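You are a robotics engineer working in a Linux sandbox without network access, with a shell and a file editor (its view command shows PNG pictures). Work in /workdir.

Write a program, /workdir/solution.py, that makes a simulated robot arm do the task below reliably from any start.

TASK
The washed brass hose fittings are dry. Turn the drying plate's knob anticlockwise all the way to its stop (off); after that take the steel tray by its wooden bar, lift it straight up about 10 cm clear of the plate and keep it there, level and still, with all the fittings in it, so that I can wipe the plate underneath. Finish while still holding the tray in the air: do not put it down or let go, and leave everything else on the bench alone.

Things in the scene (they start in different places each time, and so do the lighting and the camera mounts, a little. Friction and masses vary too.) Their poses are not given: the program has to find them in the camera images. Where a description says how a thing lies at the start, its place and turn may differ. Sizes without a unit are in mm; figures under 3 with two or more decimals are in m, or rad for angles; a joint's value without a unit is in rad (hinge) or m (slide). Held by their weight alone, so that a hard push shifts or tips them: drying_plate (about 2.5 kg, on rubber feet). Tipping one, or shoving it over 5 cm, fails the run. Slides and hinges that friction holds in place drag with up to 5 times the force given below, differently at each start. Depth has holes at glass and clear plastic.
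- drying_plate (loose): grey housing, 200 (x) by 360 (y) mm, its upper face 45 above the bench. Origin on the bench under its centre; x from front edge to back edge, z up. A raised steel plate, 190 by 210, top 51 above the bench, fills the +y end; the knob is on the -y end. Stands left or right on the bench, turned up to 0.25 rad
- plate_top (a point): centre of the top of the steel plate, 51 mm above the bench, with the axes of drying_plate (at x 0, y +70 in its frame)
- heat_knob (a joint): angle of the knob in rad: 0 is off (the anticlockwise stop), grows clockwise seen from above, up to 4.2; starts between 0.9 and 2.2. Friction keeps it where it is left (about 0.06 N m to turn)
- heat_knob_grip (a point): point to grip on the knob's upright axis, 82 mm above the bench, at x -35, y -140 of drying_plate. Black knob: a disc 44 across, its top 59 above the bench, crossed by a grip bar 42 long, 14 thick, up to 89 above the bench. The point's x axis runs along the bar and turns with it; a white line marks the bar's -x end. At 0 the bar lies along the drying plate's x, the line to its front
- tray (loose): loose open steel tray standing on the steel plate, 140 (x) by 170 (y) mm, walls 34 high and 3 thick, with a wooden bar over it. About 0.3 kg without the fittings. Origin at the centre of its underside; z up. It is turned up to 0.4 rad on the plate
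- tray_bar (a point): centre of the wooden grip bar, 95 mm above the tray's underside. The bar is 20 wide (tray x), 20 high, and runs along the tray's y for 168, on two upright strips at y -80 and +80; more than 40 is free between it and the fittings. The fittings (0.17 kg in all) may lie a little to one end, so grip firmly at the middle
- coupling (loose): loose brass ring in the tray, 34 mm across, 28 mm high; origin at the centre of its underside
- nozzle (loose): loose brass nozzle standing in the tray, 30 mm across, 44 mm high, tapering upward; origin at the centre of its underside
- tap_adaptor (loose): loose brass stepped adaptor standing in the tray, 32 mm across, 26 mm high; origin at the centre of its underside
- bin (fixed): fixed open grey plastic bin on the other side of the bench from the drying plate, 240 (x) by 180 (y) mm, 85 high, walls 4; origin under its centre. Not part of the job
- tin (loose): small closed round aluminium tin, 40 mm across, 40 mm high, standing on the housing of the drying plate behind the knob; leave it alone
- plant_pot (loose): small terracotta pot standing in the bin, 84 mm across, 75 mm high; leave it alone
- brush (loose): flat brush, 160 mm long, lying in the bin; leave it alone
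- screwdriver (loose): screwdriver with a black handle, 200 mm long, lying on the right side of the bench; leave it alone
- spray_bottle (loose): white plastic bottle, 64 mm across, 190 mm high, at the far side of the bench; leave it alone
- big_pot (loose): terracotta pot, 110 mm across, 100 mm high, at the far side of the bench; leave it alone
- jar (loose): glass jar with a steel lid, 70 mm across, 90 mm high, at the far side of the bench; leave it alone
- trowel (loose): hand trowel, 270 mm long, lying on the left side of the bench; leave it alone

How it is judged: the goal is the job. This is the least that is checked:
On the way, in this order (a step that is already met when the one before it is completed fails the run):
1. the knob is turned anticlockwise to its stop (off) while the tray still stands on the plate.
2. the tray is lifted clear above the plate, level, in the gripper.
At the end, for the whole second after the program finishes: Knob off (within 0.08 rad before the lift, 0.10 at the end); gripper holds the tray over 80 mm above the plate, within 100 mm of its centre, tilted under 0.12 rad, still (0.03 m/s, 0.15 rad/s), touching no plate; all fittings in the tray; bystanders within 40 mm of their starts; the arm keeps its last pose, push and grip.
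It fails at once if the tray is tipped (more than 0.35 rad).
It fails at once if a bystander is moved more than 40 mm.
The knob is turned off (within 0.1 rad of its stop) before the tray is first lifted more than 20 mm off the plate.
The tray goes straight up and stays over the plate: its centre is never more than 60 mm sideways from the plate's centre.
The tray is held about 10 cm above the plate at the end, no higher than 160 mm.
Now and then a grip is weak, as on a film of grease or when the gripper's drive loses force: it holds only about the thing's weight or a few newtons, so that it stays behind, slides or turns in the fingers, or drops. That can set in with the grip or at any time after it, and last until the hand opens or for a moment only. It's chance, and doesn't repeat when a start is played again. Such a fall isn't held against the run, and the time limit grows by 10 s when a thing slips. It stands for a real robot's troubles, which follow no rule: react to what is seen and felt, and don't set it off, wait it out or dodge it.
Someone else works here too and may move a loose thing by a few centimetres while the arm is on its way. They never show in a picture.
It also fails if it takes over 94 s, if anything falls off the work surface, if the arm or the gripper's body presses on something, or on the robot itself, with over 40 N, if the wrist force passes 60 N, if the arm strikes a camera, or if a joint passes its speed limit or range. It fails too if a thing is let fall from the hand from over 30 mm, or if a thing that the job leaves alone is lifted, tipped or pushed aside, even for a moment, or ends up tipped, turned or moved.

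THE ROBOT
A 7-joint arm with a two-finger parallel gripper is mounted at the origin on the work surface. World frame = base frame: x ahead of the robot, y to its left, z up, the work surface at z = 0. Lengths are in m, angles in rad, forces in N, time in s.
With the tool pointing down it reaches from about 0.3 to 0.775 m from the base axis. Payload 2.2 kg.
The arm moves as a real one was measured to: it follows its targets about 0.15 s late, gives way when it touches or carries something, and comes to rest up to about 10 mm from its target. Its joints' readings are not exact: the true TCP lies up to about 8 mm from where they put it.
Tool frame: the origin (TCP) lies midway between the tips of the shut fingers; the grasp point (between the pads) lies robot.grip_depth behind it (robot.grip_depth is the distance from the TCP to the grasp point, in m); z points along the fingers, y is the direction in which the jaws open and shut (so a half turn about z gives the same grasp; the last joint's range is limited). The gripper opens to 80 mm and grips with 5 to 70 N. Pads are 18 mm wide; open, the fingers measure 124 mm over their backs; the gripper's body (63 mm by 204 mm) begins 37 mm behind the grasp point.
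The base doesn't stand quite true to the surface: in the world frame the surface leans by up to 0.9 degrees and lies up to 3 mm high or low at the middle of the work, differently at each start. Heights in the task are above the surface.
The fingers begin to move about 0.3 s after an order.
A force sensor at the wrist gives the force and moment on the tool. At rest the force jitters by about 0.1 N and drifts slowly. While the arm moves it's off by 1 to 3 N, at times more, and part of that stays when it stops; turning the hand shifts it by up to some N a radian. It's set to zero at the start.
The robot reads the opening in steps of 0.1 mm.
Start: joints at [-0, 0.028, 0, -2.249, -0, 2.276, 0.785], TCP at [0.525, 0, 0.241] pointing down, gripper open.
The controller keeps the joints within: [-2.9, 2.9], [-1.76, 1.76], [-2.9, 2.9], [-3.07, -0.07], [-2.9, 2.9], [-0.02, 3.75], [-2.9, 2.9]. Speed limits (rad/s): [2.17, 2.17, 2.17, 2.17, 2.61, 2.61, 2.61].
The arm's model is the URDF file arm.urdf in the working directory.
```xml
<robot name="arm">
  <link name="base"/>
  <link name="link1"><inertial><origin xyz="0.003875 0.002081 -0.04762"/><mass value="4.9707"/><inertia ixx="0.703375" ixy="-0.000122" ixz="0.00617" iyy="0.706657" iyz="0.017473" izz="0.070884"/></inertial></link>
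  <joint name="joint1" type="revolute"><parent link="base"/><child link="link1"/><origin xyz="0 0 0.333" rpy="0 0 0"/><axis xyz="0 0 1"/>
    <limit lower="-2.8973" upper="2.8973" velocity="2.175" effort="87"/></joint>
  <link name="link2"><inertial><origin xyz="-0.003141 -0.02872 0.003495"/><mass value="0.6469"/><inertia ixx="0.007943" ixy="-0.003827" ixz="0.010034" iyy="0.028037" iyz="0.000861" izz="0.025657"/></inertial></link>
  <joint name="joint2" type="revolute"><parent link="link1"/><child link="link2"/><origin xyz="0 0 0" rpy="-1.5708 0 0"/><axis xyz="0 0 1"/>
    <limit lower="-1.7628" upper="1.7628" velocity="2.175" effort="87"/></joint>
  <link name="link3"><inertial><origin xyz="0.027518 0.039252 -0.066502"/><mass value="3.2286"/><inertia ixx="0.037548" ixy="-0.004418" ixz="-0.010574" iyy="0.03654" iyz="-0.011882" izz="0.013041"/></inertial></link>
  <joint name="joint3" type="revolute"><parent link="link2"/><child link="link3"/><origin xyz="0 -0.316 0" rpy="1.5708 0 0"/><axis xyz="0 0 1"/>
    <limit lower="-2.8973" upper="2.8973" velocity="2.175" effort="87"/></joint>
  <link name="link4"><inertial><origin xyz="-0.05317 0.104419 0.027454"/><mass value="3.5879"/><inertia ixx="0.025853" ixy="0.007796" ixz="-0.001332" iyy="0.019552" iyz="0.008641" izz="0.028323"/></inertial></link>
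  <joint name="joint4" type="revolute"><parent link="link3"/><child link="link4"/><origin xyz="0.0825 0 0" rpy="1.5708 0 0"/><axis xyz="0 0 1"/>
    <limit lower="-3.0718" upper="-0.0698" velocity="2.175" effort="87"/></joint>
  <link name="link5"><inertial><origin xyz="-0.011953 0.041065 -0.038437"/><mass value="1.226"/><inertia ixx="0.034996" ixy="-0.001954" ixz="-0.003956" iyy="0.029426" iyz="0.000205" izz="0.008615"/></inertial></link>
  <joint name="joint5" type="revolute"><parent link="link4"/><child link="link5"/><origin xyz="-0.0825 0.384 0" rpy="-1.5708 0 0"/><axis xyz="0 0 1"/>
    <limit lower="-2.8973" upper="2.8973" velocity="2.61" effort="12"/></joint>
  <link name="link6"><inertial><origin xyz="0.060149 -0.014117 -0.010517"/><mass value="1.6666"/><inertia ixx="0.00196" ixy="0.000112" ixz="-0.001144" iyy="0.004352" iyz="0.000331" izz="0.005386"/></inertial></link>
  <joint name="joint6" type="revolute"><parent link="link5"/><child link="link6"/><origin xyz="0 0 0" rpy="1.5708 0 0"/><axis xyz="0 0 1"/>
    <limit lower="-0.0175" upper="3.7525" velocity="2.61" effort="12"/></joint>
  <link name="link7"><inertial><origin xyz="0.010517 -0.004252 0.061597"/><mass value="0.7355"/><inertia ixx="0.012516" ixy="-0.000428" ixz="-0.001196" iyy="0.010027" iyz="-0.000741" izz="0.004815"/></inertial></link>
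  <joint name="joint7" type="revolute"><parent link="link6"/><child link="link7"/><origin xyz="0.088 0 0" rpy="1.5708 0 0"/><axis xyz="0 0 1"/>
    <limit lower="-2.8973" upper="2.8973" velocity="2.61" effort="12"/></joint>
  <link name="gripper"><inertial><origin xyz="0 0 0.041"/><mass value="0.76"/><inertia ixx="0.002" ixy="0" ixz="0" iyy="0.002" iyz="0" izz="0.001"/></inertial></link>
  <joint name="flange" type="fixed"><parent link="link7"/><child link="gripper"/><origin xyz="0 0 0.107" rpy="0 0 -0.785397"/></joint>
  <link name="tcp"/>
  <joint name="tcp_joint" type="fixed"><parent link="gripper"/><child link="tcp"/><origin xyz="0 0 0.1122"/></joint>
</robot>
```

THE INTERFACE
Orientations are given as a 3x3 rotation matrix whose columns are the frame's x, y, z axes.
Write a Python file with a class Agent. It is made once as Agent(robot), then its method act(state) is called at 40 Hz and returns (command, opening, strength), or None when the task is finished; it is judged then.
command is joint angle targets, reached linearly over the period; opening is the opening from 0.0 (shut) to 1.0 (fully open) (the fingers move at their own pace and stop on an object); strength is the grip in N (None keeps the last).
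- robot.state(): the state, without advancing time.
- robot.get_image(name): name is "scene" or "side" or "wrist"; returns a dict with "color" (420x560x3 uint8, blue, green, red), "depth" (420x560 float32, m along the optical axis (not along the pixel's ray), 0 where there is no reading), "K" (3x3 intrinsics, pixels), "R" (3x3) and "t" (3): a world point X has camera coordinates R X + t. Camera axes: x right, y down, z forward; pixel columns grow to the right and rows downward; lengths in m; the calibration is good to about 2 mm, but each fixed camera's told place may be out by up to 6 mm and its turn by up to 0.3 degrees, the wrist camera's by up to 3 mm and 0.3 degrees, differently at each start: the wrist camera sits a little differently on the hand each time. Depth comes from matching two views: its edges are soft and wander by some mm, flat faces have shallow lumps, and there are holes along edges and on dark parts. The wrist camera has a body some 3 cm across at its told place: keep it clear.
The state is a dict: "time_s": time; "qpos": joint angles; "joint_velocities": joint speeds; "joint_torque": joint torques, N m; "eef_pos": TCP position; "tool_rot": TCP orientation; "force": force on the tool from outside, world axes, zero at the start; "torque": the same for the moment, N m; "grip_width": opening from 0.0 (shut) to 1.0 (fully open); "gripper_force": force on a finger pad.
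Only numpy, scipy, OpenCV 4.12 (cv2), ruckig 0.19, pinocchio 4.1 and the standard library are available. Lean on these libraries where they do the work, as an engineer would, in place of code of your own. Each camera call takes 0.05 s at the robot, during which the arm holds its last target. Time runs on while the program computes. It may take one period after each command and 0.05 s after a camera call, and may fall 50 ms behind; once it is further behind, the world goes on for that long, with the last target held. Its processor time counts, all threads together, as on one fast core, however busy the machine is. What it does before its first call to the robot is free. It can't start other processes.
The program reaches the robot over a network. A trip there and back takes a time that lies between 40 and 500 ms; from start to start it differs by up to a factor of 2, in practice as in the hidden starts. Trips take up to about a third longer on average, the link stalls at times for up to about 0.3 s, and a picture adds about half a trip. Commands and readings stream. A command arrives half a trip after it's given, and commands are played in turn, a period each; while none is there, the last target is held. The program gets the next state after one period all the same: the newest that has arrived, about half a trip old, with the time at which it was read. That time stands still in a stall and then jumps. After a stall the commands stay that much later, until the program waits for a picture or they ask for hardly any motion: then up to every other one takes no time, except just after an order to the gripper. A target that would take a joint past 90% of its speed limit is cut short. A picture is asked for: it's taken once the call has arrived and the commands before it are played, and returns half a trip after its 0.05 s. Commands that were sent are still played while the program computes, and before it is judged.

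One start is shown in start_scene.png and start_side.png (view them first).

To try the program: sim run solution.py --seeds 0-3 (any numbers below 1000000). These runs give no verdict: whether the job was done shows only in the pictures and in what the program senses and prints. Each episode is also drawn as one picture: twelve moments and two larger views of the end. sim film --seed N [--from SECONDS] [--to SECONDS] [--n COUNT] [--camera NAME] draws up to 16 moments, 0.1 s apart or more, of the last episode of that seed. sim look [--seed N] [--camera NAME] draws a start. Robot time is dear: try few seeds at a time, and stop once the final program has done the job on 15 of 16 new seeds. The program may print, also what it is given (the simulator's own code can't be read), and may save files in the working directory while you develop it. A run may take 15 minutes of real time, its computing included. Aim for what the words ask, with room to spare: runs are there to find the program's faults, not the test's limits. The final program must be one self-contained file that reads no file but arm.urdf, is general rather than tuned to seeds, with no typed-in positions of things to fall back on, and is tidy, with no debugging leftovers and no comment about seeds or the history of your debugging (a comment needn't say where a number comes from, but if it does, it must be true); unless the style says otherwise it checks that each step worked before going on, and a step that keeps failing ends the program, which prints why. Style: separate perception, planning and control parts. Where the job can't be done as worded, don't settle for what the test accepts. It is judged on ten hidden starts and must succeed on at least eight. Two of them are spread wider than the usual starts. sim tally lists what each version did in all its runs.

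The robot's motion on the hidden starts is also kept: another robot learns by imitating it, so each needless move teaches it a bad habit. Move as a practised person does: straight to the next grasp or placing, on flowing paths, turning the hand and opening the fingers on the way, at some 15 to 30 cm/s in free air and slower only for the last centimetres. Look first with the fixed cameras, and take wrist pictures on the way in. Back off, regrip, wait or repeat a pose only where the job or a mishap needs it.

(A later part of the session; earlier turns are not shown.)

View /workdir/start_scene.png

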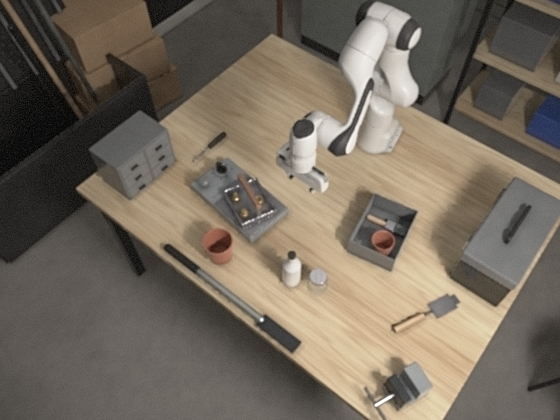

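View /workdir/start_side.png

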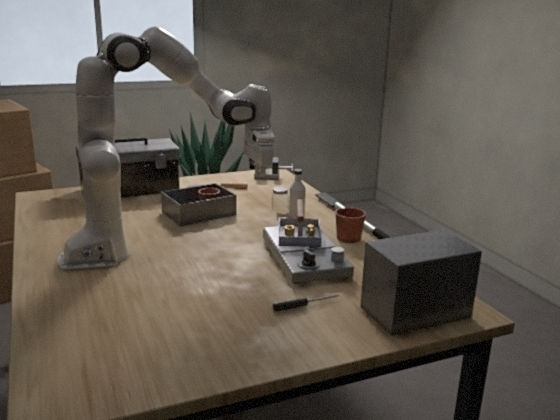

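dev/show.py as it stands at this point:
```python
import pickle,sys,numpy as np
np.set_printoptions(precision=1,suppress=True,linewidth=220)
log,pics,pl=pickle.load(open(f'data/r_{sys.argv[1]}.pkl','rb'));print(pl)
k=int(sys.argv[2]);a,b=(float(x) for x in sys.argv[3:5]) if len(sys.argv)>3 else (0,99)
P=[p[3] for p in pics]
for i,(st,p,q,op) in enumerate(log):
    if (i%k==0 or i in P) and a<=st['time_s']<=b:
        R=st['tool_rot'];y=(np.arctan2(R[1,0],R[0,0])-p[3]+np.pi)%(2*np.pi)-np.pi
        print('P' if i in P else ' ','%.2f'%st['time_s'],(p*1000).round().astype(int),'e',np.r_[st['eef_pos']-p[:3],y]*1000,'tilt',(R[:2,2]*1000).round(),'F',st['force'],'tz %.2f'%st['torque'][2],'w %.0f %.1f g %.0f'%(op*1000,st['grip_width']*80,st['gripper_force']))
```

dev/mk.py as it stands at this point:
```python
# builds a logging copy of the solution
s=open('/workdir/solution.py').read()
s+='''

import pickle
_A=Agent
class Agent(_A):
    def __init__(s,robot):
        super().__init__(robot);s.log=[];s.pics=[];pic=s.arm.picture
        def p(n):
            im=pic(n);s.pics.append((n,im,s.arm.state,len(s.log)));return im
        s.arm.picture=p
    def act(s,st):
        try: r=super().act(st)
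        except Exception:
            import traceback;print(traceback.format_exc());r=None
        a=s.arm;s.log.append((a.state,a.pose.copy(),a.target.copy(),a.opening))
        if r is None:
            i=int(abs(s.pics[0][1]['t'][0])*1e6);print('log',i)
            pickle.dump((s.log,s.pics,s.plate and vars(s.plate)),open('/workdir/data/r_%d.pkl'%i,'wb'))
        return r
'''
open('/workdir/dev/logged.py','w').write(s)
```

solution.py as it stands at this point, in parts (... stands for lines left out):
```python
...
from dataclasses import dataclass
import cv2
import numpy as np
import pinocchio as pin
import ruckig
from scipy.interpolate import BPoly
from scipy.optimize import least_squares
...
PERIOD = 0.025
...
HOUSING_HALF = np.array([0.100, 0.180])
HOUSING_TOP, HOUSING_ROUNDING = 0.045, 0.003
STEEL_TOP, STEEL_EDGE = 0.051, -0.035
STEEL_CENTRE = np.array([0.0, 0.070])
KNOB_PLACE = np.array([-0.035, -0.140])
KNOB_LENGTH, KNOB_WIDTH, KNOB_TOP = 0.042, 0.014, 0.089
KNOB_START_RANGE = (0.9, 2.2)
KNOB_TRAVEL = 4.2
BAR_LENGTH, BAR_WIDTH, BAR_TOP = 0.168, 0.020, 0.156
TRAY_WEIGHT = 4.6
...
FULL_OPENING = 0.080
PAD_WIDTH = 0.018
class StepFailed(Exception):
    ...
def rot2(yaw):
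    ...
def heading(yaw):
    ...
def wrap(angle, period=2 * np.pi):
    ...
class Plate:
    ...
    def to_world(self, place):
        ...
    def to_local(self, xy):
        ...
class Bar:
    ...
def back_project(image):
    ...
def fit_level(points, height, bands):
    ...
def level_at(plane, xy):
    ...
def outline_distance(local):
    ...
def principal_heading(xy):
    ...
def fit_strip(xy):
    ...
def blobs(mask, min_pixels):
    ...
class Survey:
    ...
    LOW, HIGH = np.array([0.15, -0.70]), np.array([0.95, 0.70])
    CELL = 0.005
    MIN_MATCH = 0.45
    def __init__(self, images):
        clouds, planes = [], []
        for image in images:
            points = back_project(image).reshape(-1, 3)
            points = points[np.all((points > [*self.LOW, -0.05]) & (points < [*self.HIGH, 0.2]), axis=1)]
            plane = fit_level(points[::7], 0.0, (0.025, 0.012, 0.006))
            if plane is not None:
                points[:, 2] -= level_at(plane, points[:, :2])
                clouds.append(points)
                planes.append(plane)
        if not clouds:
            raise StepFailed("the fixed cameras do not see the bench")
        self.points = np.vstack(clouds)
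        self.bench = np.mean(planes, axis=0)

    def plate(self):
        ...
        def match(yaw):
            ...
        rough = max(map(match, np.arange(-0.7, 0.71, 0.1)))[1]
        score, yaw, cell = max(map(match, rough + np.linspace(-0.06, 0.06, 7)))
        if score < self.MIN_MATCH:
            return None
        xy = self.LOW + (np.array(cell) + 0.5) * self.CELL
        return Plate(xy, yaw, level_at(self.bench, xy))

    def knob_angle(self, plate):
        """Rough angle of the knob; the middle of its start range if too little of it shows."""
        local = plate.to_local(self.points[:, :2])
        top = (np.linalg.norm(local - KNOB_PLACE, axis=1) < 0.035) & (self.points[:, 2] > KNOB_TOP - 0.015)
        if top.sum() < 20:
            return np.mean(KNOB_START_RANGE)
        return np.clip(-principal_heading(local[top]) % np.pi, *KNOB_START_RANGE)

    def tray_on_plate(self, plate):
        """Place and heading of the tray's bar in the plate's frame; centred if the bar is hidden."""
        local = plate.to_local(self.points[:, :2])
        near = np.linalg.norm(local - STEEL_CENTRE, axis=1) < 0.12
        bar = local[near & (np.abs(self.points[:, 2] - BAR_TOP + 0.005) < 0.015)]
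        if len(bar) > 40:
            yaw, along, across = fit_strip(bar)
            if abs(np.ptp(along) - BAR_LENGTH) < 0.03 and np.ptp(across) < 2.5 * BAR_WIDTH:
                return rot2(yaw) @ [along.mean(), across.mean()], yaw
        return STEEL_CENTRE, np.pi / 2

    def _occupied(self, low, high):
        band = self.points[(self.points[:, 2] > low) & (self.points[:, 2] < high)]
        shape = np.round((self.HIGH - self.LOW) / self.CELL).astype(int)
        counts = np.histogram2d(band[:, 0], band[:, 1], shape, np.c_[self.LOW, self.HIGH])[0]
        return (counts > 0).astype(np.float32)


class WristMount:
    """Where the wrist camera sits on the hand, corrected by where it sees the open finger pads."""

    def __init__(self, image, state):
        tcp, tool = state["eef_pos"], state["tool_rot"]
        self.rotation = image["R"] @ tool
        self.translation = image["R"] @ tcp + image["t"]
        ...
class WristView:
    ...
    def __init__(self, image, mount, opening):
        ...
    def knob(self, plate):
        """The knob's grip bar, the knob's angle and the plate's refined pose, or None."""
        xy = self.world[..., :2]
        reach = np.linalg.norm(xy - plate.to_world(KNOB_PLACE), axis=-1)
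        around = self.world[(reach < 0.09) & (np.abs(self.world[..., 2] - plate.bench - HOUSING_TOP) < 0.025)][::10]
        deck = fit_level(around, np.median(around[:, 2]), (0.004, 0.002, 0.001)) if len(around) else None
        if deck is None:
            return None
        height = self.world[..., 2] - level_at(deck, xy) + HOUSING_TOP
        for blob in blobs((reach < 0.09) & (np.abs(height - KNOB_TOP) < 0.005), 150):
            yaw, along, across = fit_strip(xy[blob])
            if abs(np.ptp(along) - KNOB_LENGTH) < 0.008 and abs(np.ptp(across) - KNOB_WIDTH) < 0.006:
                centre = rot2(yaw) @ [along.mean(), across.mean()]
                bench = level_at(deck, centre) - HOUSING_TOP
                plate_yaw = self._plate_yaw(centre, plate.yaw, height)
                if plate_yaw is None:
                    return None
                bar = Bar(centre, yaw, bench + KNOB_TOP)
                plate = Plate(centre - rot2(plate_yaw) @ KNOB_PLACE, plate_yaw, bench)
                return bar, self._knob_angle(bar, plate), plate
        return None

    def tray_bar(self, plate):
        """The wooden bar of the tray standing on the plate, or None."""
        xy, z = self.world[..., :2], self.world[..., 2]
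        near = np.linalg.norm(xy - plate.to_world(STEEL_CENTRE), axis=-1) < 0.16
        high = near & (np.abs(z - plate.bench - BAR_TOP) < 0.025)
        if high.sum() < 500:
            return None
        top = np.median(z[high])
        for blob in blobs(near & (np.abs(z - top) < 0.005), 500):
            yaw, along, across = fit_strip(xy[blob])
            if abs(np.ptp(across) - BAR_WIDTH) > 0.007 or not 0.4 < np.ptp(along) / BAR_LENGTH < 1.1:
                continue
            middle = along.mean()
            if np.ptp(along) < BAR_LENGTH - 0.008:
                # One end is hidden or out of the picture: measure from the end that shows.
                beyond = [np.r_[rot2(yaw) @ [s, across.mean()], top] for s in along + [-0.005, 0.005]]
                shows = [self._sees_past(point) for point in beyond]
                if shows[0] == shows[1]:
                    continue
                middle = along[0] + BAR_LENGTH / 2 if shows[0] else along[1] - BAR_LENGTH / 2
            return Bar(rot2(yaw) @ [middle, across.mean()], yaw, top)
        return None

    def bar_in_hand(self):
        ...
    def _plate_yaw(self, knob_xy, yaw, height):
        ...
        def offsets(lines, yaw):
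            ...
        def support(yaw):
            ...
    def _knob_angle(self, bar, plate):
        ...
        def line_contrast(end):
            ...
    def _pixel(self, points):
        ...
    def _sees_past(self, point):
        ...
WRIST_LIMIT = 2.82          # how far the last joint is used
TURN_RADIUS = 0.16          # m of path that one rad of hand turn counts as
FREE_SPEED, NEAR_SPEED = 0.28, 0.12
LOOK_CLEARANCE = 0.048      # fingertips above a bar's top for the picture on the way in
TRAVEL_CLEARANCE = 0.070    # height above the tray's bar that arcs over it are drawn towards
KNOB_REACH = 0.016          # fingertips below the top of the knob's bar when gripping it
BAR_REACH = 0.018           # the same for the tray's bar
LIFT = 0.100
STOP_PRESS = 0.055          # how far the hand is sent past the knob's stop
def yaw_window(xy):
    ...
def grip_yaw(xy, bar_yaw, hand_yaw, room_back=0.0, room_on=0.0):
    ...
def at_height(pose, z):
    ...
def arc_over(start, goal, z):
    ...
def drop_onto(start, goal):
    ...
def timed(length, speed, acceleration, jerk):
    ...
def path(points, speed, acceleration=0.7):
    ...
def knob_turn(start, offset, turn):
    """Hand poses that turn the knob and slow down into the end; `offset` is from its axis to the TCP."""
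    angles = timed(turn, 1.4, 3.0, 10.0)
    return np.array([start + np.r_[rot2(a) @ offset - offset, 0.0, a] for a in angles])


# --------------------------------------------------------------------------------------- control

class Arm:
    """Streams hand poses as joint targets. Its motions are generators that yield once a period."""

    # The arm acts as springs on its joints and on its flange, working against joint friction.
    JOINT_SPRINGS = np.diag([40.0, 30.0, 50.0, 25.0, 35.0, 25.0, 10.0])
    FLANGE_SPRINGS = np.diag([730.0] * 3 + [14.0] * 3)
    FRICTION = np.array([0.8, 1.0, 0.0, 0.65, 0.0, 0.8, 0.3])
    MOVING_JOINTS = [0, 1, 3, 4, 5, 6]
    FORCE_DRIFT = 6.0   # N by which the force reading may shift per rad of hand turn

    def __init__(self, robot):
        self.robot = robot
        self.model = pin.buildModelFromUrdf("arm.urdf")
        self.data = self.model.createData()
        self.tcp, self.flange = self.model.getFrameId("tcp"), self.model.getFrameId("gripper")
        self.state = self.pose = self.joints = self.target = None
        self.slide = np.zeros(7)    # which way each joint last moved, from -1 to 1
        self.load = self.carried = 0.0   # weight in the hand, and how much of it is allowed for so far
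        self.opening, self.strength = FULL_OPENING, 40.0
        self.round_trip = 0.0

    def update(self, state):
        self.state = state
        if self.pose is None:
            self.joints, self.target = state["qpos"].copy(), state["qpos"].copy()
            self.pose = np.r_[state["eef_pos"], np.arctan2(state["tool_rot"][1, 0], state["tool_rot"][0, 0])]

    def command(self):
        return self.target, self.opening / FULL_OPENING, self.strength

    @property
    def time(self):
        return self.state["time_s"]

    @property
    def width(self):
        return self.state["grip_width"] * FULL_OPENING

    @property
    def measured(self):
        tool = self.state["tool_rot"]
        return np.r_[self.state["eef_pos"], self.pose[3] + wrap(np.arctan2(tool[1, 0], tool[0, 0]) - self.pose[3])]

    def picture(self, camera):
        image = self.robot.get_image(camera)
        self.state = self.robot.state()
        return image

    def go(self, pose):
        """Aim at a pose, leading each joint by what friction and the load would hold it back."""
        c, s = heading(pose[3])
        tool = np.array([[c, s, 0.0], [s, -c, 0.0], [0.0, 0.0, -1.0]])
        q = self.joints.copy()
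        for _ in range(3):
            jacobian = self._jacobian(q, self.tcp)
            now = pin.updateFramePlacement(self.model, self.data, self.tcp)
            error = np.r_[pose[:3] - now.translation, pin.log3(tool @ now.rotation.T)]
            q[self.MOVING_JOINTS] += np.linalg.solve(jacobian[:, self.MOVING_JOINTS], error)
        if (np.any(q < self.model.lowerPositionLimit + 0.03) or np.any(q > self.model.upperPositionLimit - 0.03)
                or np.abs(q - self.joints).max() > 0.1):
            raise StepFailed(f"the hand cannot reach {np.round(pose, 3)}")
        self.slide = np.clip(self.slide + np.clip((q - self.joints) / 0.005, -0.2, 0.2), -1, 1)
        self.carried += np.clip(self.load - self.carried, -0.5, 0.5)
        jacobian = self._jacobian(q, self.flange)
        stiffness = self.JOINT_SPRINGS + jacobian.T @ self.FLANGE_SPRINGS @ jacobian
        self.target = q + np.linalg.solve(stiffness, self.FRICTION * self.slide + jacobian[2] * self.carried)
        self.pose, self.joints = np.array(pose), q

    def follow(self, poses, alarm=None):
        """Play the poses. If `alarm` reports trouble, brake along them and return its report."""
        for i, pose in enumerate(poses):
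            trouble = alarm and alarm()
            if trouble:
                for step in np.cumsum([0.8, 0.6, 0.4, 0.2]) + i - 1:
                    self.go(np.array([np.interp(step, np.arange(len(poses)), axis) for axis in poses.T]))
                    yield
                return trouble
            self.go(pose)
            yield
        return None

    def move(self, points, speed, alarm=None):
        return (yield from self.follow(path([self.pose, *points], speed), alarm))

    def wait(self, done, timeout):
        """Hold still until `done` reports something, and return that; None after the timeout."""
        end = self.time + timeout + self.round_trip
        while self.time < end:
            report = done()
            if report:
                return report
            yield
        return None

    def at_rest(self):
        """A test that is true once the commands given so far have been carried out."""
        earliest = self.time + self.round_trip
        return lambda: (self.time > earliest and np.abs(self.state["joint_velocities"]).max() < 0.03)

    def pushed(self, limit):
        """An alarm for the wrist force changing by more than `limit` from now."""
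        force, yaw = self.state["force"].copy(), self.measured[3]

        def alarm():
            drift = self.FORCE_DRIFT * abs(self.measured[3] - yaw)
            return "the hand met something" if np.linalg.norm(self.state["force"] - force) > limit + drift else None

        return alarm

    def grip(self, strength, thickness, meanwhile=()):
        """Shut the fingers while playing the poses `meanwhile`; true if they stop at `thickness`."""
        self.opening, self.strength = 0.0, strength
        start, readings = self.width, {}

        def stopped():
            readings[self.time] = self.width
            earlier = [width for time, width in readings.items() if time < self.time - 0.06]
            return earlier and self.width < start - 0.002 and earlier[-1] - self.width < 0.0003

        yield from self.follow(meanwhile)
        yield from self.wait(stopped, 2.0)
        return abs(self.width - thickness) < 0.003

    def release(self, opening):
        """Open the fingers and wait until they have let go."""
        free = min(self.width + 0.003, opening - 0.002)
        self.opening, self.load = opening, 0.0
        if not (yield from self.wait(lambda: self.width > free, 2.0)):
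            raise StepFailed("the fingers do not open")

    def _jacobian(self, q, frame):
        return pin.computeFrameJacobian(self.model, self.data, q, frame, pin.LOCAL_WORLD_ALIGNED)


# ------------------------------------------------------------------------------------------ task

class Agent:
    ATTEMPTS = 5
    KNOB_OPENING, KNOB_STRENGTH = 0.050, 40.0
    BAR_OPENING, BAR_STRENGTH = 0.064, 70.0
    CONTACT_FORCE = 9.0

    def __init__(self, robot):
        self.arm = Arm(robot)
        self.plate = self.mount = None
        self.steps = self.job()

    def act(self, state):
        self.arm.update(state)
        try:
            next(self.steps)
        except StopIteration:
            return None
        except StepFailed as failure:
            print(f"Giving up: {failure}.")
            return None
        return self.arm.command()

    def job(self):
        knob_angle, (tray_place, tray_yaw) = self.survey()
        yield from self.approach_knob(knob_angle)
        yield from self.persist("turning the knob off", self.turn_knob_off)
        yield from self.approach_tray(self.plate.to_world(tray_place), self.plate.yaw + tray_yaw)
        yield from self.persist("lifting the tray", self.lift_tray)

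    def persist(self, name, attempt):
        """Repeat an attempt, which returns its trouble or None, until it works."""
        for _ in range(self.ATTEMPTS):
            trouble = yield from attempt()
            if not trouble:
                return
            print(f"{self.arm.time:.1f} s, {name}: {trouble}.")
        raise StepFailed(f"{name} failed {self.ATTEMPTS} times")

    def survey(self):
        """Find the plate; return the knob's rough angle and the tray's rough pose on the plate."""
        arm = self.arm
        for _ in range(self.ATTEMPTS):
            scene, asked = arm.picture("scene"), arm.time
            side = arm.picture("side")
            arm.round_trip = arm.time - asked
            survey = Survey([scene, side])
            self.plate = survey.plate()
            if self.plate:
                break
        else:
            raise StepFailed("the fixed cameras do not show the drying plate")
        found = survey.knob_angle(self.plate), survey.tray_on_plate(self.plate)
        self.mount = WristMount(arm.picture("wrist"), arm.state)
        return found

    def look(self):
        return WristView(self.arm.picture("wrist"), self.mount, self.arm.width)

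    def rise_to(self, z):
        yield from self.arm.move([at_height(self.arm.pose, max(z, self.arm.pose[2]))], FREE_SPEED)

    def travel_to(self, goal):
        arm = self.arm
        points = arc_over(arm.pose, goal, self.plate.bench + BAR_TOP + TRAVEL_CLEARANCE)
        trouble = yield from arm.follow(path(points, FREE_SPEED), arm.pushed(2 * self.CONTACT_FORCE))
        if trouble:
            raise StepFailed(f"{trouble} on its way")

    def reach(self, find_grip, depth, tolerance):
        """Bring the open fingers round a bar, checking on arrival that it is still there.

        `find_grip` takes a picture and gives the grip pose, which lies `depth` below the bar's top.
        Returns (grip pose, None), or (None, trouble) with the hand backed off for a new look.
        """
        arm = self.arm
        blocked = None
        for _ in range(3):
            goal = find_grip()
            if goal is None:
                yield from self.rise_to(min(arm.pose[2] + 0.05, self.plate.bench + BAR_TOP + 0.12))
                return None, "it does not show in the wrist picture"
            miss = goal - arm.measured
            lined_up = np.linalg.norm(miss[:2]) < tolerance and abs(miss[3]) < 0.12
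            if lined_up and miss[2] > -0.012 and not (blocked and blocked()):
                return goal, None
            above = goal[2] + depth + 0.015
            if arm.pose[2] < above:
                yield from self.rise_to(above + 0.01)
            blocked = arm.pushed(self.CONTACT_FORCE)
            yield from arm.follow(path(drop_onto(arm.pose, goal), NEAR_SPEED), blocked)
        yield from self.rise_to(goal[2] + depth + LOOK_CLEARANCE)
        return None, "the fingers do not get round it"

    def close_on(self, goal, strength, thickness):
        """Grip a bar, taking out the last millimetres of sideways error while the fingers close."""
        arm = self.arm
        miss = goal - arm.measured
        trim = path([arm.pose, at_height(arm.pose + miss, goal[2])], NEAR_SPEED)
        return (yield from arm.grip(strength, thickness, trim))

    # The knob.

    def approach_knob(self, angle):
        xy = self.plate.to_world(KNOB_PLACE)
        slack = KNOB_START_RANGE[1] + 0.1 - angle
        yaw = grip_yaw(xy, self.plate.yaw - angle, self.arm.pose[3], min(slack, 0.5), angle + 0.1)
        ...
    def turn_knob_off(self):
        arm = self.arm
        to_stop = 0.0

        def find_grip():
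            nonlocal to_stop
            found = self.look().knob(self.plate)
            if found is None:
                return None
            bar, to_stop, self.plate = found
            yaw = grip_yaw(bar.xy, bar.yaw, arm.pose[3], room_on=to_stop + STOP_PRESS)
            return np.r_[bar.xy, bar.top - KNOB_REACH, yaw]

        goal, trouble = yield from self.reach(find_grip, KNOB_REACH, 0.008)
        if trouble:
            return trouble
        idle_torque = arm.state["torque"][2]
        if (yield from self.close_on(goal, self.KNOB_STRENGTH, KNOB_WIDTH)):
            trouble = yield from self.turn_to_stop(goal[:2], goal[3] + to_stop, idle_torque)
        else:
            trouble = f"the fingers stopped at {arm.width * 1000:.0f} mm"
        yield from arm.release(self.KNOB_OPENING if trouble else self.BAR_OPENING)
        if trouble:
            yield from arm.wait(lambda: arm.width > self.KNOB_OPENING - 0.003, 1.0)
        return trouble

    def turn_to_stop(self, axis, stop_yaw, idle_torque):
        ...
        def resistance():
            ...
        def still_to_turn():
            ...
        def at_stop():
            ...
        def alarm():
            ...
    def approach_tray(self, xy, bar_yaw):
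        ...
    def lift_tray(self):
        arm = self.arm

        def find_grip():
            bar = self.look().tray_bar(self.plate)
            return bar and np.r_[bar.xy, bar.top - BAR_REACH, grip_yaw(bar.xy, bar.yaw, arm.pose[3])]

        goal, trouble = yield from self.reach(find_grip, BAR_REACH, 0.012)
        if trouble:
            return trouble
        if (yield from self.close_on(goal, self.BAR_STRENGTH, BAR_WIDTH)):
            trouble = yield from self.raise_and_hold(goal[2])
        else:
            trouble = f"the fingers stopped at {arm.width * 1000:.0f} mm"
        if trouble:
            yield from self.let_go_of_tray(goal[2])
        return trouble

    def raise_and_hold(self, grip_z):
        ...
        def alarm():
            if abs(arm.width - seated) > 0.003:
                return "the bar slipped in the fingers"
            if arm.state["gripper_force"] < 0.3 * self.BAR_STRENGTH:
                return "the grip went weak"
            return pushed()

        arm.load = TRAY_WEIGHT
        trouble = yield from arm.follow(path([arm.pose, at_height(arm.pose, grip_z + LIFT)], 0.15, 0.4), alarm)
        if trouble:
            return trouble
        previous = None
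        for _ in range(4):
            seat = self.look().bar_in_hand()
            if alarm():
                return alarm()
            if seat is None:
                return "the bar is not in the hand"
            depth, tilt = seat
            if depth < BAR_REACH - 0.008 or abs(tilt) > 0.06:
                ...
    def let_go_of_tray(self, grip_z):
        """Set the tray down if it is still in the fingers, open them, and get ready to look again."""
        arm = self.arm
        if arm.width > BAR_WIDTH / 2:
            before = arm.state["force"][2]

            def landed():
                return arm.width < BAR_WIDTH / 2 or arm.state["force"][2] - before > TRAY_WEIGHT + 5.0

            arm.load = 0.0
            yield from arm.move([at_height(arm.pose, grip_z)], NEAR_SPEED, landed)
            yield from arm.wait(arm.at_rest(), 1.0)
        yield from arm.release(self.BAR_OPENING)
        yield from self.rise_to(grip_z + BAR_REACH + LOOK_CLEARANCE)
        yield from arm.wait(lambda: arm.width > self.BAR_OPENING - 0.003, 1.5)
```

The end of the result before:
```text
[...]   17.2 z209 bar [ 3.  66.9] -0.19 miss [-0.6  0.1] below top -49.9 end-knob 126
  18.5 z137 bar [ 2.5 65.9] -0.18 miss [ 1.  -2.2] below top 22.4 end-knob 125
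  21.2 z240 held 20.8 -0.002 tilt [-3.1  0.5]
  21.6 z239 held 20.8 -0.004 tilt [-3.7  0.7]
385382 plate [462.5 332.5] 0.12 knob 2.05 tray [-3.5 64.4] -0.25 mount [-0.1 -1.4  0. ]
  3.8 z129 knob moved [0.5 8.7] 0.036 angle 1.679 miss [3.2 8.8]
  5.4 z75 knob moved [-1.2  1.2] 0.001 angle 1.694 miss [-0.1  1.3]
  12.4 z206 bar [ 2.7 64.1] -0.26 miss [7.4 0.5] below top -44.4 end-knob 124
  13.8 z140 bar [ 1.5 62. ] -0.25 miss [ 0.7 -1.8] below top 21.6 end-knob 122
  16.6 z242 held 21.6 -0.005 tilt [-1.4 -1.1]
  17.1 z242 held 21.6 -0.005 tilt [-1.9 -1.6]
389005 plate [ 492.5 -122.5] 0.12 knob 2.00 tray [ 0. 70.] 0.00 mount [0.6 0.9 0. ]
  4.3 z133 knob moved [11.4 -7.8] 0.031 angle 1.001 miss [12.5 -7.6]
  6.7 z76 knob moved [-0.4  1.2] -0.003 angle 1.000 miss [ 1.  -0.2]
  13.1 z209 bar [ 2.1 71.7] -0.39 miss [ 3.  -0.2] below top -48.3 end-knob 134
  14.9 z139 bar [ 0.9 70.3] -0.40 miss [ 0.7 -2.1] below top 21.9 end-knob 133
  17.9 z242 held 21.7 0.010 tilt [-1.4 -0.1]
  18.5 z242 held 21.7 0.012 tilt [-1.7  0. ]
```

```bash
cd /workdir; python dev/show.py 387944 3 13.9 17.4; python dev/show.py 400121 3 13.4 16; python dev/show.py 376818 5 5 8.6; sim film --seed 7 --from 14 --to 17.5 --n 12 --camera side
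```

```bash
cd /workdir; cat > dev/t3.py <<'E'
import pickle,sys,glob;sys.path.insert(0,'.')
from solution import *
np.set_printoptions(precision=2,suppress=True,linewidth=220)
E=[]
for f in glob.glob('data/r_*'):
    log,pics,pl=pickle.load(open(f,'rb'))
    S=Survey([pics[0][1],pics[1][1]]);p=S.plate();m=WristMount(pics[2][1],pics[2][2])
    a=WristView(pics[3][1],m,.05).knob(p)[1];e=[]
    for ims in([0,1],[0],[1]):
        P=Survey([pics[i][1] for i in ims]).points;L=p.to_local(P[:,:2])
        for h in(.068,.074,.080):
            t=(np.linalg.norm(L-KNOB_PLACE,axis=1)<.035)&(P[:,2]>h)
            e.append(np.clip(-principal_heading(L[t])%np.pi,.9,2.2)-a if t.sum()>10 else np.nan)
    print('%.2f'%a,np.array(e));E.append(e)
print(np.sqrt(np.nanmean(np.square(E),0)))
E
python dev/t3.py
```

```text
{'xy': array([ 0.4, -0.2]), 'yaw': np.float64(-0.12545752076333), 'bench': np.float64(0.0007903176548507557)}
  13.96 [ 455 -147  142 1258] e [-0.2  2.3 -2.9  0. ] tilt [2. 0.] F [-2.1  0.9  0.1] tz 0.02 w 0 41.0 g 0
  14.03 [ 455 -147  142 1258] e [-0.2  2.3 -2.9  0.2] tilt [2. 0.] F [-2.1  1.2  0. ] tz 0.03 w 0 34.4 g 0
  14.09 [ 455 -147  142 1258] e [-0.2  2.3 -2.9  0.3] tilt [2. 0.] F [-2.1  0.9 -0. ] tz 0.02 w 0 27.7 g 0
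  14.18 [ 455 -147  142 1258] e [-0.2  2.3 -2.9  0.4] tilt [2. 0.] F [-1.1  0.4 -0.3] tz -0.14 w 0 19.7 g 42
  14.25 [ 455 -147  142 1258] e [-0.1  2.3 -2.9  0.5] tilt [ 2. -0.] F [-2.5  1.2 -1.3] tz 0.02 w 0 19.5 g 70
  14.33 [ 455 -147  142 1258] e [-0.1  2.3 -3.2  0.5] tilt [ 2. -0.] F [-2.8  1.2 -1.1] tz 0.03 w 0 19.5 g 70
  14.41 [ 455 -147  144 1258] e [-0.2  2.2 -4.7  0.4] tilt [ 2. -0.] F [-2.7  1.  -1.5] tz -0.01 w 0 19.8 g 21
  14.48 [ 455 -147  146 1258] e [-0.2  2.2 -7.2  0.3] tilt [ 2. -0.] F [-2.9  1.  -1.6] tz 0.00 w 0 19.8 g 18
  14.55 [ 455 -147  147 1258] e [-0.2  2.2 -8.1  0.3] tilt [ 2. -0.] F [-2.8  1.1 -1.4] tz -0.00 w 0 19.8 g 17
  14.63 [ 455 -147  146 1258] e [-0.1  2.2 -7.5  0.3] tilt [ 2. -0.] F [-2.8  0.9 -1.4] tz -0.01 w 0 19.8 g 17
  14.71 [ 455 -147  144 1258] e [-0.1  2.1 -5.5  0.4] tilt [ 2. -0.] F [-3.2  0.8 -1.7] tz 0.00 w 0 19.8 g 17
  14.78 [ 455 -147  143 1258] e [ 0.8  1.9 -3.   0.4] tilt [ 4. -1.] F [-3.4  1.3 -2.2] tz 0.03 w 0 19.8 g 17
  14.85 [ 455 -147  142 1258] e [ 1.9  1.5 -0.6  0.4] tilt [ 6. -1.] F [ 0.4  0.5 -4.7] tz -0.01 w 0 19.5 g 70
  14.92 [ 455 -147  142 1258] e [1.7 1.6 0.6 0.4] tilt [ 3. -0.] F [-1.7  1.  -4.5] tz 0.02 w 0 19.5 g 70
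  14.97 [ 455 -147  142 1258] e [1.  1.8 0.5 0.4] tilt [0. 1.] F [-2.   0.6 -6.2] tz 0.02 w 0 19.5 g 70
  15.07 [ 455 -147  142 1258] e [0.2 2.  0.  0.4] tilt [-2.  1.] F [-1.7  0.9 -4. ] tz 0.02 w 0 19.5 g 70
  15.14 [ 455 -147  142 1258] e [ 0.1  2.1 -0.2  0.5] tilt [-2.  1.] F [-2.9  1.4 -0.5] tz 0.01 w 0 19.5 g 70
  15.22 [ 455 -147  142 1258] e [ 0.   2.1 -0.2  0.5] tilt [-3.  1.] F [-3.1  1.4  0.5] tz 0.03 w 0 19.5 g 70
  15.31 [ 455 -147  142 1258] e [ 0.1  2.1 -0.2  0.5] tilt [-2.  1.] F [-3.2  1.4  0.5] tz 0.02 w 64 19.5 g 70
  15.35 [ 455 -147  142 1258] e [ 0.1  2.1 -0.2  0.5] tilt [-2.  1.] F [-3.1  1.3  0.5] tz 0.02 w 64 19.5 g 70
  15.46 [ 455 -147  142 1258] e [ 0.   2.1 -0.2  0.5] tilt [-2.  1.] F [-3.1  1.5  0.6] tz 0.01 w 64 19.5 g 70
  15.53 [ 455 -147  142 1258] e [ 0.1  2.1 -0.2  0.5] tilt [-2.  1.] F [-3.2  1.4  0.5] tz 0.02 w 64 19.5 g 70
  15.57 [ 455 -147  142 1258] e [ 0.   2.1 -0.2  0.4] tilt [-3.  1.] F [-3.3  1.2  0.6] tz 0.00 w 64 19.5 g 70
  15.68 [ 455 -147  142 1258] e [ 0.   2.1 -0.2  0.5] tilt [-3.  1.] F [-3.2  1.5  0.5] tz 0.02 w 64 19.5 g 70
  15.72 [ 455 -147  142 1258] e [ 0.   2.1 -0.2  0.4] tilt [-2.  1.] F [-3.1  1.4  0.6] tz 0.02 w 64 19.5 g 70
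  15.83 [ 455 -147  142 1258] e [ 0.1  2.1 -0.2  0.5] tilt [-2.  1.] F [-3.1  1.3  0.5] tz 0.01 w 64 19.5 g 70
  15.90 [ 455 -147  142 1258] e [-0.1  2.2 -0.5  0.4] tilt [-3.  2.] F [-2.  1. -0.] tz 0.03 w 64 21.7 g 0
  15.98 [ 455 -147  142 1258] e [-0.2  2.2 -1.2  0.6] tilt [-4.  2.] F [-2.1  0.9  0.1] tz 0.02 w 64 28.7 g 0
  16.04 [ 455 -147  144 1258] e [-0.3  2.2 -3.1  0.5] tilt [-4.  2.] F [-1.9  1.   0.1] tz 0.02 w 64 34.3 g 0
  16.13 [ 455 -147  148 1258] e [-0.3  2.2 -7.8  0.4] tilt [-4.  2.] F [-2.   0.9 -0.2] tz 0.03 w 64 43.3 g 0
  16.21 [ 455 -147  157 1258] e [ -0.3   2.2 -16.    0.5] tilt [-4.  2.] F [-1.9  0.9  0.1] tz 0.01 w 64 50.8 g 0
  16.27 [ 455 -147  167 1258] e [ -0.3   2.2 -26.7   0.5] tilt [-4.  2.] F [-1.9  0.8 -0. ] tz 0.01 w 64 57.4 g 0
  16.36 [ 455 -147  179 1258] e [ -0.3   2.2 -38.4   0.5] tilt [-4.  2.] F [-1.9  0.9  0.1] tz 0.03 w 64 62.8 g 0
  16.43 [ 455 -147  190 1258] e [ -0.3   2.2 -49.4   0.5] tilt [-4.  2.] F [-1.9  0.9  0.1] tz 0.01 w 64 63.7 g 0
  16.51 [ 455 -147  199 1258] e [  0.3   2.  -58.    0.5] tilt [-3.  1.] F [-2.3  1.2 -0.4] tz 0.02 w 64 64.0 g 0
  16.58 [ 455 -147  205 1258] e [  1.8   1.6 -60.5   0.5] tilt [-1.  1.] F [-2.4  0.9 -1.1] tz 0.03 w 64 64.0 g 0
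  16.66 [ 455 -147  207 1258] e [  3.4   1.  -55.3   0.5] tilt [-1.  1.] F [-1.5  1.5 -0.2] tz 0.03 w 64 64.0 g 0
  16.73 [ 455 -147  208 1258] e [  5.    0.5 -44.2   0.5] tilt [-0.  0.] F [-0.9  1.  -0.8] tz 0.02 w 64 64.0 g 0
P 17.19 [ 455 -147  208 1258] e [0.9 1.7 1.7 0.6] tilt [-1. -0.] F [-2.   0.8  0.1] tz 0.02 w 64 64.0 g 0
  17.23 [ 455 -147  208 1258] e [0.8 1.7 1.7 0.5] tilt [-1.  0.] F [-2.3  1.1  0.1] tz 0.01 w 64 64.0 g 0
  17.30 [ 455 -147  207 1258] e [0.6 1.7 2.7 0.4] tilt [-2.  0.] F [-1.8  1.   0.1] tz 0.03 w 64 64.0 g 0
  17.38 [ 455 -146  203 1258] e [0.6 1.5 6.2 0.2] tilt [-2.  0.] F [-2.1  0.9 -0. ] tz 0.01 w 64 64.0 g 0
{'xy': array([ 0.6, -0.3]), 'yaw': np.float64(0.04421081390391556), 'bench': np.float64(0.0020685342235055304)}
  13.43 [ 564 -231  140 1563] e [-0.1  2.5 -1.3  3.6] tilt [ 4. -1.] F [-1.3 -0.1 -0.4] tz 0.01 w 0 44.3 g 0
  13.52 [ 564 -231  140 1563] e [-0.1  2.5 -1.3  3.5] tilt [ 4. -1.] F [-1.6 -0.1 -0.2] tz -0.00 w 0 36.1 g 0
  13.58 [ 564 -231  140 1563] e [-0.   2.5 -1.3  3.6] tilt [ 4. -1.] F [-1.6  0.  -0.3] tz 0.02 w 0 29.4 g 0
  13.66 [ 564 -231  140 1563] e [-0.1  2.5 -1.3  3.6] tilt [ 4. -1.] F [-4.7  0.2  1. ] tz 0.04 w 0 21.9 g 1
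  13.74 [ 564 -231  140 1563] e [ 0.1  2.4 -1.1  3.5] tilt [ 5. -2.] F [-2.1  0.5 -0.7] tz 0.02 w 0 19.5 g 70
  13.82 [ 564 -231  140 1563] e [ 0.1  2.4 -1.3  3.5] tilt [ 5. -2.] F [-2.1  0.3 -0.2] tz 0.03 w 0 19.5 g 70
  13.88 [ 564 -231  141 1563] e [ 0.1  2.4 -2.3  3.4] tilt [ 5. -2.] F [-2.2  0.3 -0.4] tz 0.03 w 0 19.5 g 70
  13.97 [ 564 -231  144 1563] e [ 0.4  2.3 -4.7  3.5] tilt [ 5. -2.] F [-1.2  0.2 -0.5] tz 0.02 w 0 19.6 g 47
  14.03 [ 564 -231  149 1563] e [ 0.4  2.3 -9.6  3.5] tilt [ 5. -2.] F [-1.5  0.2 -0.4] tz 0.01 w 0 19.6 g 47
  14.12 [ 564 -231  156 1563] e [  0.4   2.3 -16.7   3.5] tilt [ 5. -2.] F [-1.6  0.7 -0.7] tz 0.02 w 0 19.6 g 47
  14.18 [ 564 -231  165 1563] e [  0.6   2.1 -25.6   3.4] tilt [ 6. -2.] F [-1.5  0.5 -1.4] tz 0.03 w 0 19.6 g 47
  14.25 [ 564 -231  176 1563] e [  1.1   2.  -35.8   3.5] tilt [ 7. -3.] F [-1.6  0.5 -3.1] tz 0.05 w 0 19.6 g 47
  14.33 [ 564 -231  187 1563] e [  1.6   1.8 -46.4   3.4] tilt [ 7. -3.] F [-1.6  0.2 -4.6] tz 0.02 w 0 19.6 g 47
  14.40 [ 564 -231  198 1563] e [  1.9   1.6 -56.1   3.4] tilt [ 4. -1.] F [-1.7  0.  -5.2] tz 0.01 w 0 19.6 g 47
  14.49 [ 564 -231  209 1563] e [  2.7   1.3 -61.8   3.4] tilt [ 1. -0.] F [-1.1  0.4 -6.6] tz 0.01 w 0 19.5 g 70
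  14.54 [ 564 -231  219 1563] e [  3.3   1.  -66.9   3.4] tilt [ 1. -0.] F [-1.6 -0.1 -6.3] tz 0.01 w 0 19.5 g 70
  14.61 [ 564 -231  228 1563] e [  4.1   0.7 -66.4   3.4] tilt [ 2. -0.] F [-1.4 -0.9 -5.9] tz 0.02 w 0 19.5 g 70
  14.70 [ 564 -231  234 1563] e [  4.6   0.5 -57.6   3.4] tilt [ 3. -1.] F [-1.8 -0.1 -5.2] tz 0.01 w 0 19.5 g 70
  14.78 [ 564 -231  238 1563] e [  4.4   0.6 -47.    3.4] tilt [ 4. -1.] F [-1.3 -0.4 -5.1] tz 0.02 w 0 19.5 g 70
  14.87 [ 564 -231  240 1563] e [  3.8   0.8 -34.9   3.4] tilt [ 4. -2.] F [-2.2 -0.4 -4.6] tz 0.01 w 0 19.5 g 70
  14.94 [ 564 -231  240 1563] e [  3.1   1.1 -24.4   3.4] tilt [ 4. -2.] F [-2.  -0.1 -4.4] tz 0.02 w 0 19.5 g 70
P 15.41 [ 564 -231  240 1563] e [ 0.7  2.1 -1.3  3.5] tilt [-1.  1.] F [-1.4 -0.  -5.2] tz 0.02 w 0 19.5 g 70
P 15.80 [ 564 -231  240 1563] e [ 0.6  2.2 -1.3  3.5] tilt [-2.  1.] F [-1.4 -0.2 -5.2] tz 0.01 w 0 19.5 g 70
{'xy': array([0.6, 0.1]), 'yaw': np.float64(-0.05356680171512649), 'bench': np.float64(0.009708703149627303)}
  5.15 [  510    -7    83 -1071] e [-3.7 -2.4 -3.  -4.2] tilt [-3.  0.] F [ 1.9 -2.5 -0.1] tz 0.09 w 0 50.0 g 0
  5.27 [  512    -6    83 -1069] e [-5.6 -4.1 -2.8 -6.4] tilt [-3.  0.] F [ 1.6 -2.8 -0. ] tz 0.09 w 0 50.0 g 0
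  5.40 [  512    -5    83 -1069] e [-5.7 -4.3 -2.7 -6.5] tilt [-3.  0.] F [ 1.7 -2.6  0. ] tz 0.07 w 0 50.0 g 0
  5.51 [  512    -5    83 -1069] e [-5.6 -4.2 -2.7 -6.4] tilt [-3.  0.] F [ 1.5 -2.8  0. ] tz 0.08 w 0 50.0 g 0
  5.64 [  512    -5    83 -1069] e [-3.3 -2.8 -1.3 -3.5] tilt [1. 0.] F [ 1.8 -2.4  0.1] tz 0.09 w 0 47.3 g 0
  5.78 [  512    -5    83 -1069] e [-1.  -0.1 -0.5  1.7] tilt [5. 0.] F [ 1.6 -2.5  0.4] tz 0.09 w 0 35.2 g 0
  5.90 [  512    -5    83 -1069] e [-0.9  0.4 -1.   2.8] tilt [4. 0.] F [ 1.8 -2.7 -0.2] tz 0.08 w 0 22.8 g 0
  6.00 [  512    -5    83 -1069] e [-3.9 -1.4 -1.5 -0.3] tilt [-8. -1.] F [-6.7 -2.1  8.8] tz 0.04 w 0 13.7 g 40
  6.15 [  512    -5    83 -1067] e [-3.9 -1.4 -1.5 -1.9] tilt [-8. -1.] F [-4.7 -4.5  5.3] tz 0.05 w 0 13.7 g 40
  6.26 [  512    -5    83 -1050] e [ -3.8  -1.4  -1.4 -19.3] tilt [-8. -1.] F [-4.6 -4.5  5.2] tz 0.04 w 0 13.7 g 40
  6.39 [ 512   -5   83 -998] e [ -3.8  -1.4  -1.4 -71.5] tilt [-8. -1.] F [-4.6 -4.7  5.2] tz 0.04 w 0 13.7 g 40
  6.49 [ 512   -5   83 -899] e [  -3.9   -1.4   -1.4 -170. ] tilt [-8. -1.] F [-4.5 -4.5  5.2] tz 0.04 w 0 13.7 g 40
  6.65 [ 512   -5   83 -758] e [  -3.9   -1.4   -1.4 -307.8] tilt [-8. -1.] F [-4.6 -4.6  4.9] tz -0.10 w 0 13.7 g 40
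  6.76 [ 512   -5   83 -591] e [  -3.9   -1.4   -1.4 -458.6] tilt [-8. -1.] F [-4.3 -4.4  4.8] tz -0.20 w 0 13.7 g 40
  6.89 [ 512   -5   83 -417] e [  -3.9   -1.5   -1.4 -572.2] tilt [-8. -1.] F [-4.6 -4.9  5.2] tz -0.22 w 0 13.7 g 40
  7.02 [ 512   -5   83 -257] e [  -4.    -1.5   -1.4 -631.3] tilt [-8. -1.] F [-4.9 -4.2  5.5] tz -0.20 w 0 13.7 g 40
  7.15 [ 512   -5   83 -129] e [  -4.    -1.5   -1.4 -610.3] tilt [-8. -1.] F [-4.8 -4.4  5.5] tz -0.21 w 0 13.7 g 40
  7.24 [512  -5  83 -47] e [  -4.    -1.6   -1.4 -574.7] tilt [-8. -1.] F [-5.6 -3.6  4.4] tz -0.22 w 0 13.7 g 40
  7.40 [512  -5  83  -9] e [  -4.    -1.6   -1.4 -403. ] tilt [-8. -1.] F [-4.9 -2.7  5.9] tz -0.22 w 0 13.7 g 40
  7.53 [512  -5  83   1] e [  -4.    -1.6   -1.4 -265.9] tilt [-8. -1.] F [-5.7 -3.3  4.3] tz -0.22 w 0 13.7 g 40
  7.65 [512  -5  83   1] e [  -4.    -1.6   -1.4 -158.6] tilt [-8. -1.] F [-5.5 -2.6  4.5] tz -0.24 w 0 13.7 g 40
  7.78 [512  -5  83   1] e [ -4.   -1.6  -1.4 -80.8] tilt [-8. -1.] F [-5.6 -2.7  4.9] tz -0.23 w 0 13.7 g 40
  7.90 [512  -5  83   1] e [ -4.   -1.6  -1.4 -39. ] tilt [-8. -1.] F [-5.9 -2.6  4.8] tz -0.40 w 64 13.7 g 40
  8.02 [512  -5  83   1] e [ -4.   -1.6  -1.4 -29.9] tilt [-8. -1.] F [-5.8 -2.3  4.5] tz -0.60 w 64 13.7 g 40
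  8.15 [512  -5  83   1] e [ -4.   -1.6  -1.4 -28.7] tilt [-8. -1.] F [-5.8 -2.3  4.7] tz -0.63 w 64 13.7 g 40
  8.28 [512  -5  83   1] e [ -3.9  -1.6  -1.4 -28.5] tilt [-8. -1.] F [-5.8 -2.3  4.6] tz -0.63 w 64 13.7 g 40
  8.36 [512  -5  83   1] e [ -4.   -1.6  -1.4 -28.5] tilt [-8. -1.] F [-5.9 -2.3  4.6] tz -0.64 w 64 13.7 g 40
  8.53 [512  -5  83   1] e [ -3.7  -1.3  -1.4 -20.8] tilt [-8. -1.] F [-0.3  0.1  0.1] tz 0.01 w 64 16.5 g 0
picture: /workdir/pics/part_0_7.png
```

```text
2.02 [ 0.1   0.12  0.18 -0.02  0.09  0.16  0.03  0.    0.07]
1.93 [ 0.04  0.07  0.12  0.07  0.1   0.13 -0.25 -0.12   nan]
1.42 [ 0.09  0.08  0.14  0.   -0.03   nan  0.11  0.09  0.16]
1.02 [ 0.29  0.28  0.02 -0.04 -0.12 -0.12  0.52  0.62   nan]
1.39 [0.3  0.32 0.3  0.21 0.13 0.04 0.17 0.18 0.15]
1.36 [0.38 0.2  0.21 0.38 0.18 0.03 0.27 0.11 0.17]
1.00 [ 1.    1.    1.2  -0.1  -0.1  -0.1   0.72  0.74  0.17]
1.21 [0.27 0.18 0.09 0.29 0.13 0.11 0.31 0.29 0.22]
1.68 [0.43 0.37 0.32 0.12 0.12 0.09 0.32 0.29  nan]
1.93 [-0.   -0.04 -0.09  0.13  0.1   0.07  0.01 -0.03 -0.08]
[0.4  0.38 0.42 0.18 0.12 0.1  0.34 0.34 0.15]
```

```bash
cd /workdir; python - <<'E'
s=open('/workdir/solution.py').read()
def rep(a,b):
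    global s
    assert s.count(a)==1,a
    s=s.replace(a,b)
rep("        clouds, planes = [], []\n","        self.clouds, planes = [], []\n")
rep("                clouds.append(points)","                self.clouds.append(points)")
rep("        if not clouds:","        if not planes:")
rep("        self.points = np.vstack(clouds)\n","")
a=s.index("    def knob_angle(self, plate):");b=s.index("class WristMount")
s=s[:a]+'''    def knob_angle(self, plate):
        """Rough angle of the knob from the first camera that sees it, else the middle of its start range."""
        for points in self.clouds:
            local = plate.to_local(points[points[:, 2] > KNOB_TOP - 0.013, :2])
            top = local[np.linalg.norm(local - KNOB_PLACE, axis=1) < 0.035]
            if len(top) > 12:
                return np.clip(-principal_heading(top) % np.pi, *KNOB_START_RANGE)
        return np.mean(KNOB_START_RANGE)

    def tray_on_plate(self, plate):
        """Place and heading of the tray's bar in the plate's frame; centred if no camera sees it whole."""
        for points in self.clouds:
            local = plate.to_local(points[np.abs(points[:, 2] - BAR_TOP + 0.005) < 0.015, :2])
            bar = local[np.linalg.norm(local - STEEL_CENTRE, axis=1) < 0.12]
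            if len(bar) > 40:
                yaw, along, across = fit_strip(bar)
                if abs(np.ptp(along) - BAR_LENGTH) < 0.03 and np.ptp(across) < 2 * BAR_WIDTH:
                    return rot2(yaw) @ [along.mean(), across.mean()], yaw
        return STEEL_CENTRE, np.pi / 2

    def _occupied(self, low, high):
        band = np.vstack([points[(points[:, 2] > low) & (points[:, 2] < high)] for points in self.clouds])
        shape = np.round((self.HIGH - self.LOW) / self.CELL).astype(int)
        counts = np.histogram2d(band[:, 0], band[:, 1], shape, np.c_[self.LOW, self.HIGH])[0]
        return (counts > 0).astype(np.float32)


'''+s[b:]
a=s.index("        for blob in blobs((reach < 0.09)");b=s.index("    def tray_bar")
s=s[:a]+'''        for blob in blobs((reach < 0.15) & (np.abs(height - KNOB_TOP) < 0.005), 150):
            yaw, along, across = fit_strip(xy[blob])
            if (abs(np.ptp(along) - KNOB_LENGTH) > 0.008 or abs(np.ptp(across) - KNOB_WIDTH) > 0.006
                    or np.median(reach[blob]) > 0.075 or np.median(height[blob]) < KNOB_TOP - 0.0025):
                continue
            centre = rot2(yaw) @ [along.mean(), across.mean()]
            plate_yaw = self._plate_yaw(centre, plate.yaw, height)
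            if plate_yaw is not None:
                bench = level_at(deck, centre) - HOUSING_TOP
                bar = Bar(centre, yaw, bench + KNOB_TOP)
                plate = Plate(centre - rot2(plate_yaw) @ KNOB_PLACE, plate_yaw, bench)
                return bar, self._knob_angle(bar, plate), plate
        return None

'''+s[b:]
rep("def reach(self, find_grip, depth, tolerance):","def reach(self, find_grip, depth, play, turn_play):")
rep('''which lies `depth` below the bar's top.
''','''which lies `depth` below the bar's top.
        The hand has arrived if it is within `play` and `turn_play` of it.
''')
rep("< tolerance and abs(miss[3]) < 0.12","< play and abs(miss[3]) < turn_play")
rep("KNOB_REACH, 0.008)","KNOB_REACH, 0.008, 0.9)")
rep("BAR_REACH, 0.012)","BAR_REACH, 0.012, 0.2)")
a=s.index('        """Grip a bar, taking out');b=s.index("    # The knob.")
s=s[:a]+'''        """Grip a bar, making the last of the adjustment while the fingers start to close."""
        trim = path([self.arm.pose, goal], NEAR_SPEED)
        overlap = round(0.35 / PERIOD)
        yield from self.arm.follow(trim[:-overlap])
        return (yield from self.arm.grip(strength, thickness, trim[-overlap:]))

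'''+s[b:]
rep("< 0.3 * self.BAR_STRENGTH","< 0.8 * self.BAR_STRENGTH")
rep("depth < BAR_REACH - 0.008","depth < BAR_REACH - 0.005")
rep('''        yield from self.rise_to(grip_z + BAR_REACH + LOOK_CLEARANCE)
''','''        if lost:
            yield from self.rise_to(grip_z + BAR_REACH + LOOK_CLEARANCE)
''')
rep('''        yield from arm.release(self.BAR_OPENING)
        if lost''','''        lost = arm.width < BAR_WIDTH / 2
        yield from arm.release(self.BAR_OPENING)
        if lost''')
rep('''            arm.load = 0.0
            yield from arm.move([at_height(arm.pose, grip_z)], NEAR_SPEED, landed)
            yield from arm.wait(arm.at_rest(), 1.0)
''','''            arm.load = 0.0
            if arm.pose[2] > grip_z + 0.001:
                yield from arm.move([at_height(arm.pose, grip_z)], NEAR_SPEED, landed)
                yield from arm.wait(arm.at_rest(), 1.0)
''')
open('/workdir/solution.py','w').write(s)
E
cat > dev/mkf.py <<'E'
import subprocess;subprocess.run(['python','dev/mk.py'])
s=open('/workdir/dev/logged.py').read()
s+='''
_B=Agent
MODE=%r
class Agent(_B):
    n=0;k=0;t0=None;looks=0;done=False
    def look(s):
        v=super().look();s.looks+=1
        if MODE=='shift':
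            # the first close look at each thing is out of date by 3 cm
            for name,d in(('knob',np.array([.02,-.022])),('tray_bar',np.array([.028,.012]))):
                def f(p,g=getattr(v,name),name=name,d=d):
                    r=g(p)
                    if r and not getattr(s,'f'+name,0):
                        setattr(s,'f'+name,1);b=r[0] if name=='knob' else r;b.xy=b.xy+d
                        if name=='knob': r[2].xy=r[2].xy+d
                    return r
                setattr(v,name,f)
        return v
    def approach_tray(s,*a):
        if MODE=='slip':
            p=s.plate;yield from s.rise_to(.14);r=s.look().knob(p)
            print('AFTER: knob angle %%.3f, moved'%%r[1],((r[0].xy-p.to_world(KNOB_PLACE))*1000).round(1),'yaw %%.3f'%%(r[2].yaw-p.yaw))
        yield from super().approach_tray(*a)
    def act(s,st):
        if MODE=='slip' and s.arm.strength==70 and st['gripper_force']>0: st=dict(st,gripper_force=70.)
        r=super().act(st)
        if r is None or MODE!='slip': return r
        q,o,f=r
        if o>0: 
            if s.t0: s.n+=1;s.t0=None
        elif f==40 and s.n==0: s.t0=1;f=5
        elif f==70 and not s.done and s.arm.pose[2]>s.plate.bench+.19:
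            s.k+=1;f=5;o=.3 if s.k<8 else 0
        if s.k and r[1]>0: s.done=True
        return q,o,f
''' % __import__('sys').argv[1]
open('/workdir/dev/fault.py','w').write(s)
E
python dev/mkf.py slip; sim run dev/fault.py --seeds 10-11; python dev/mkf.py shift; sim run dev/fault.py --seeds 12-13
```

```text
seed 10: ran (29.33 s, 0.21 s of it while the program computed)
  peaks (forces smoothed over 0.04 s; joint_speed as a share of its limit): {'wrist_N': 8.95, 'joint_speed': 0.6}
  printed:
    10.7 s, turning the knob off: the stop was not reached.
    13.1 s: the knob is at its stop (0.61 N m).
    AFTER: knob angle 0.020, moved [-0.1 -0.8] yaw -0.000
    22.9 s, lifting the tray: the grip went weak.
    27.9 s: the tray is held 102 mm above the plate.
    log 397833
seed 11: ran (27.17 s, 0.21 s of it while the program computed)
  peaks (forces smoothed over 0.04 s; joint_speed as a share of its limit): {'wrist_N': 12.08, 'joint_speed': 0.59}
  printed:
    7.5 s, turning the knob off: the knob slipped in the fingers.
    11.1 s: the knob is at its stop (0.49 N m).
    AFTER: knob angle 0.002, moved [ 1.2 -1.4] yaw 0.001
    20.9 s, lifting the tray: the grip went weak.
    25.7 s: the tray is held 104 mm above the plate.
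    log 379736
seed 10 drawn, picture: /workdir/pics/film_28_10.png
seed 11 drawn, picture: /workdir/pics/film_28_11.png
2 run
seed 12: ran (21.85 s, 0.15 s of it while the program computed)
  peaks (forces smoothed over 0.04 s; joint_speed as a share of its limit): {'wrist_N': 22.42, 'joint_speed': 0.54}
  printed:
    6.2 s, turning the knob off: it does not show in the wrist picture.
    11.1 s: the knob is at its stop (0.34 N m).
    20.4 s: the tray is held 102 mm above the plate.
    log 419002
seed 13: ran (23.88 s, 0.16 s of it while the program computed)
  peaks (forces smoothed over 0.04 s; joint_speed as a share of its limit): {'wrist_N': 6.35, 'joint_speed': 0.53}
  printed:
    11.7 s: the knob is at its stop (0.34 N m).
    22.4 s: the tray is held 101 mm above the plate.
    log 362342
seed 12 drawn, picture: /workdir/pics/film_30_12.png
seed 13 drawn, picture: /workdir/pics/film_30_13.png
2 run
```

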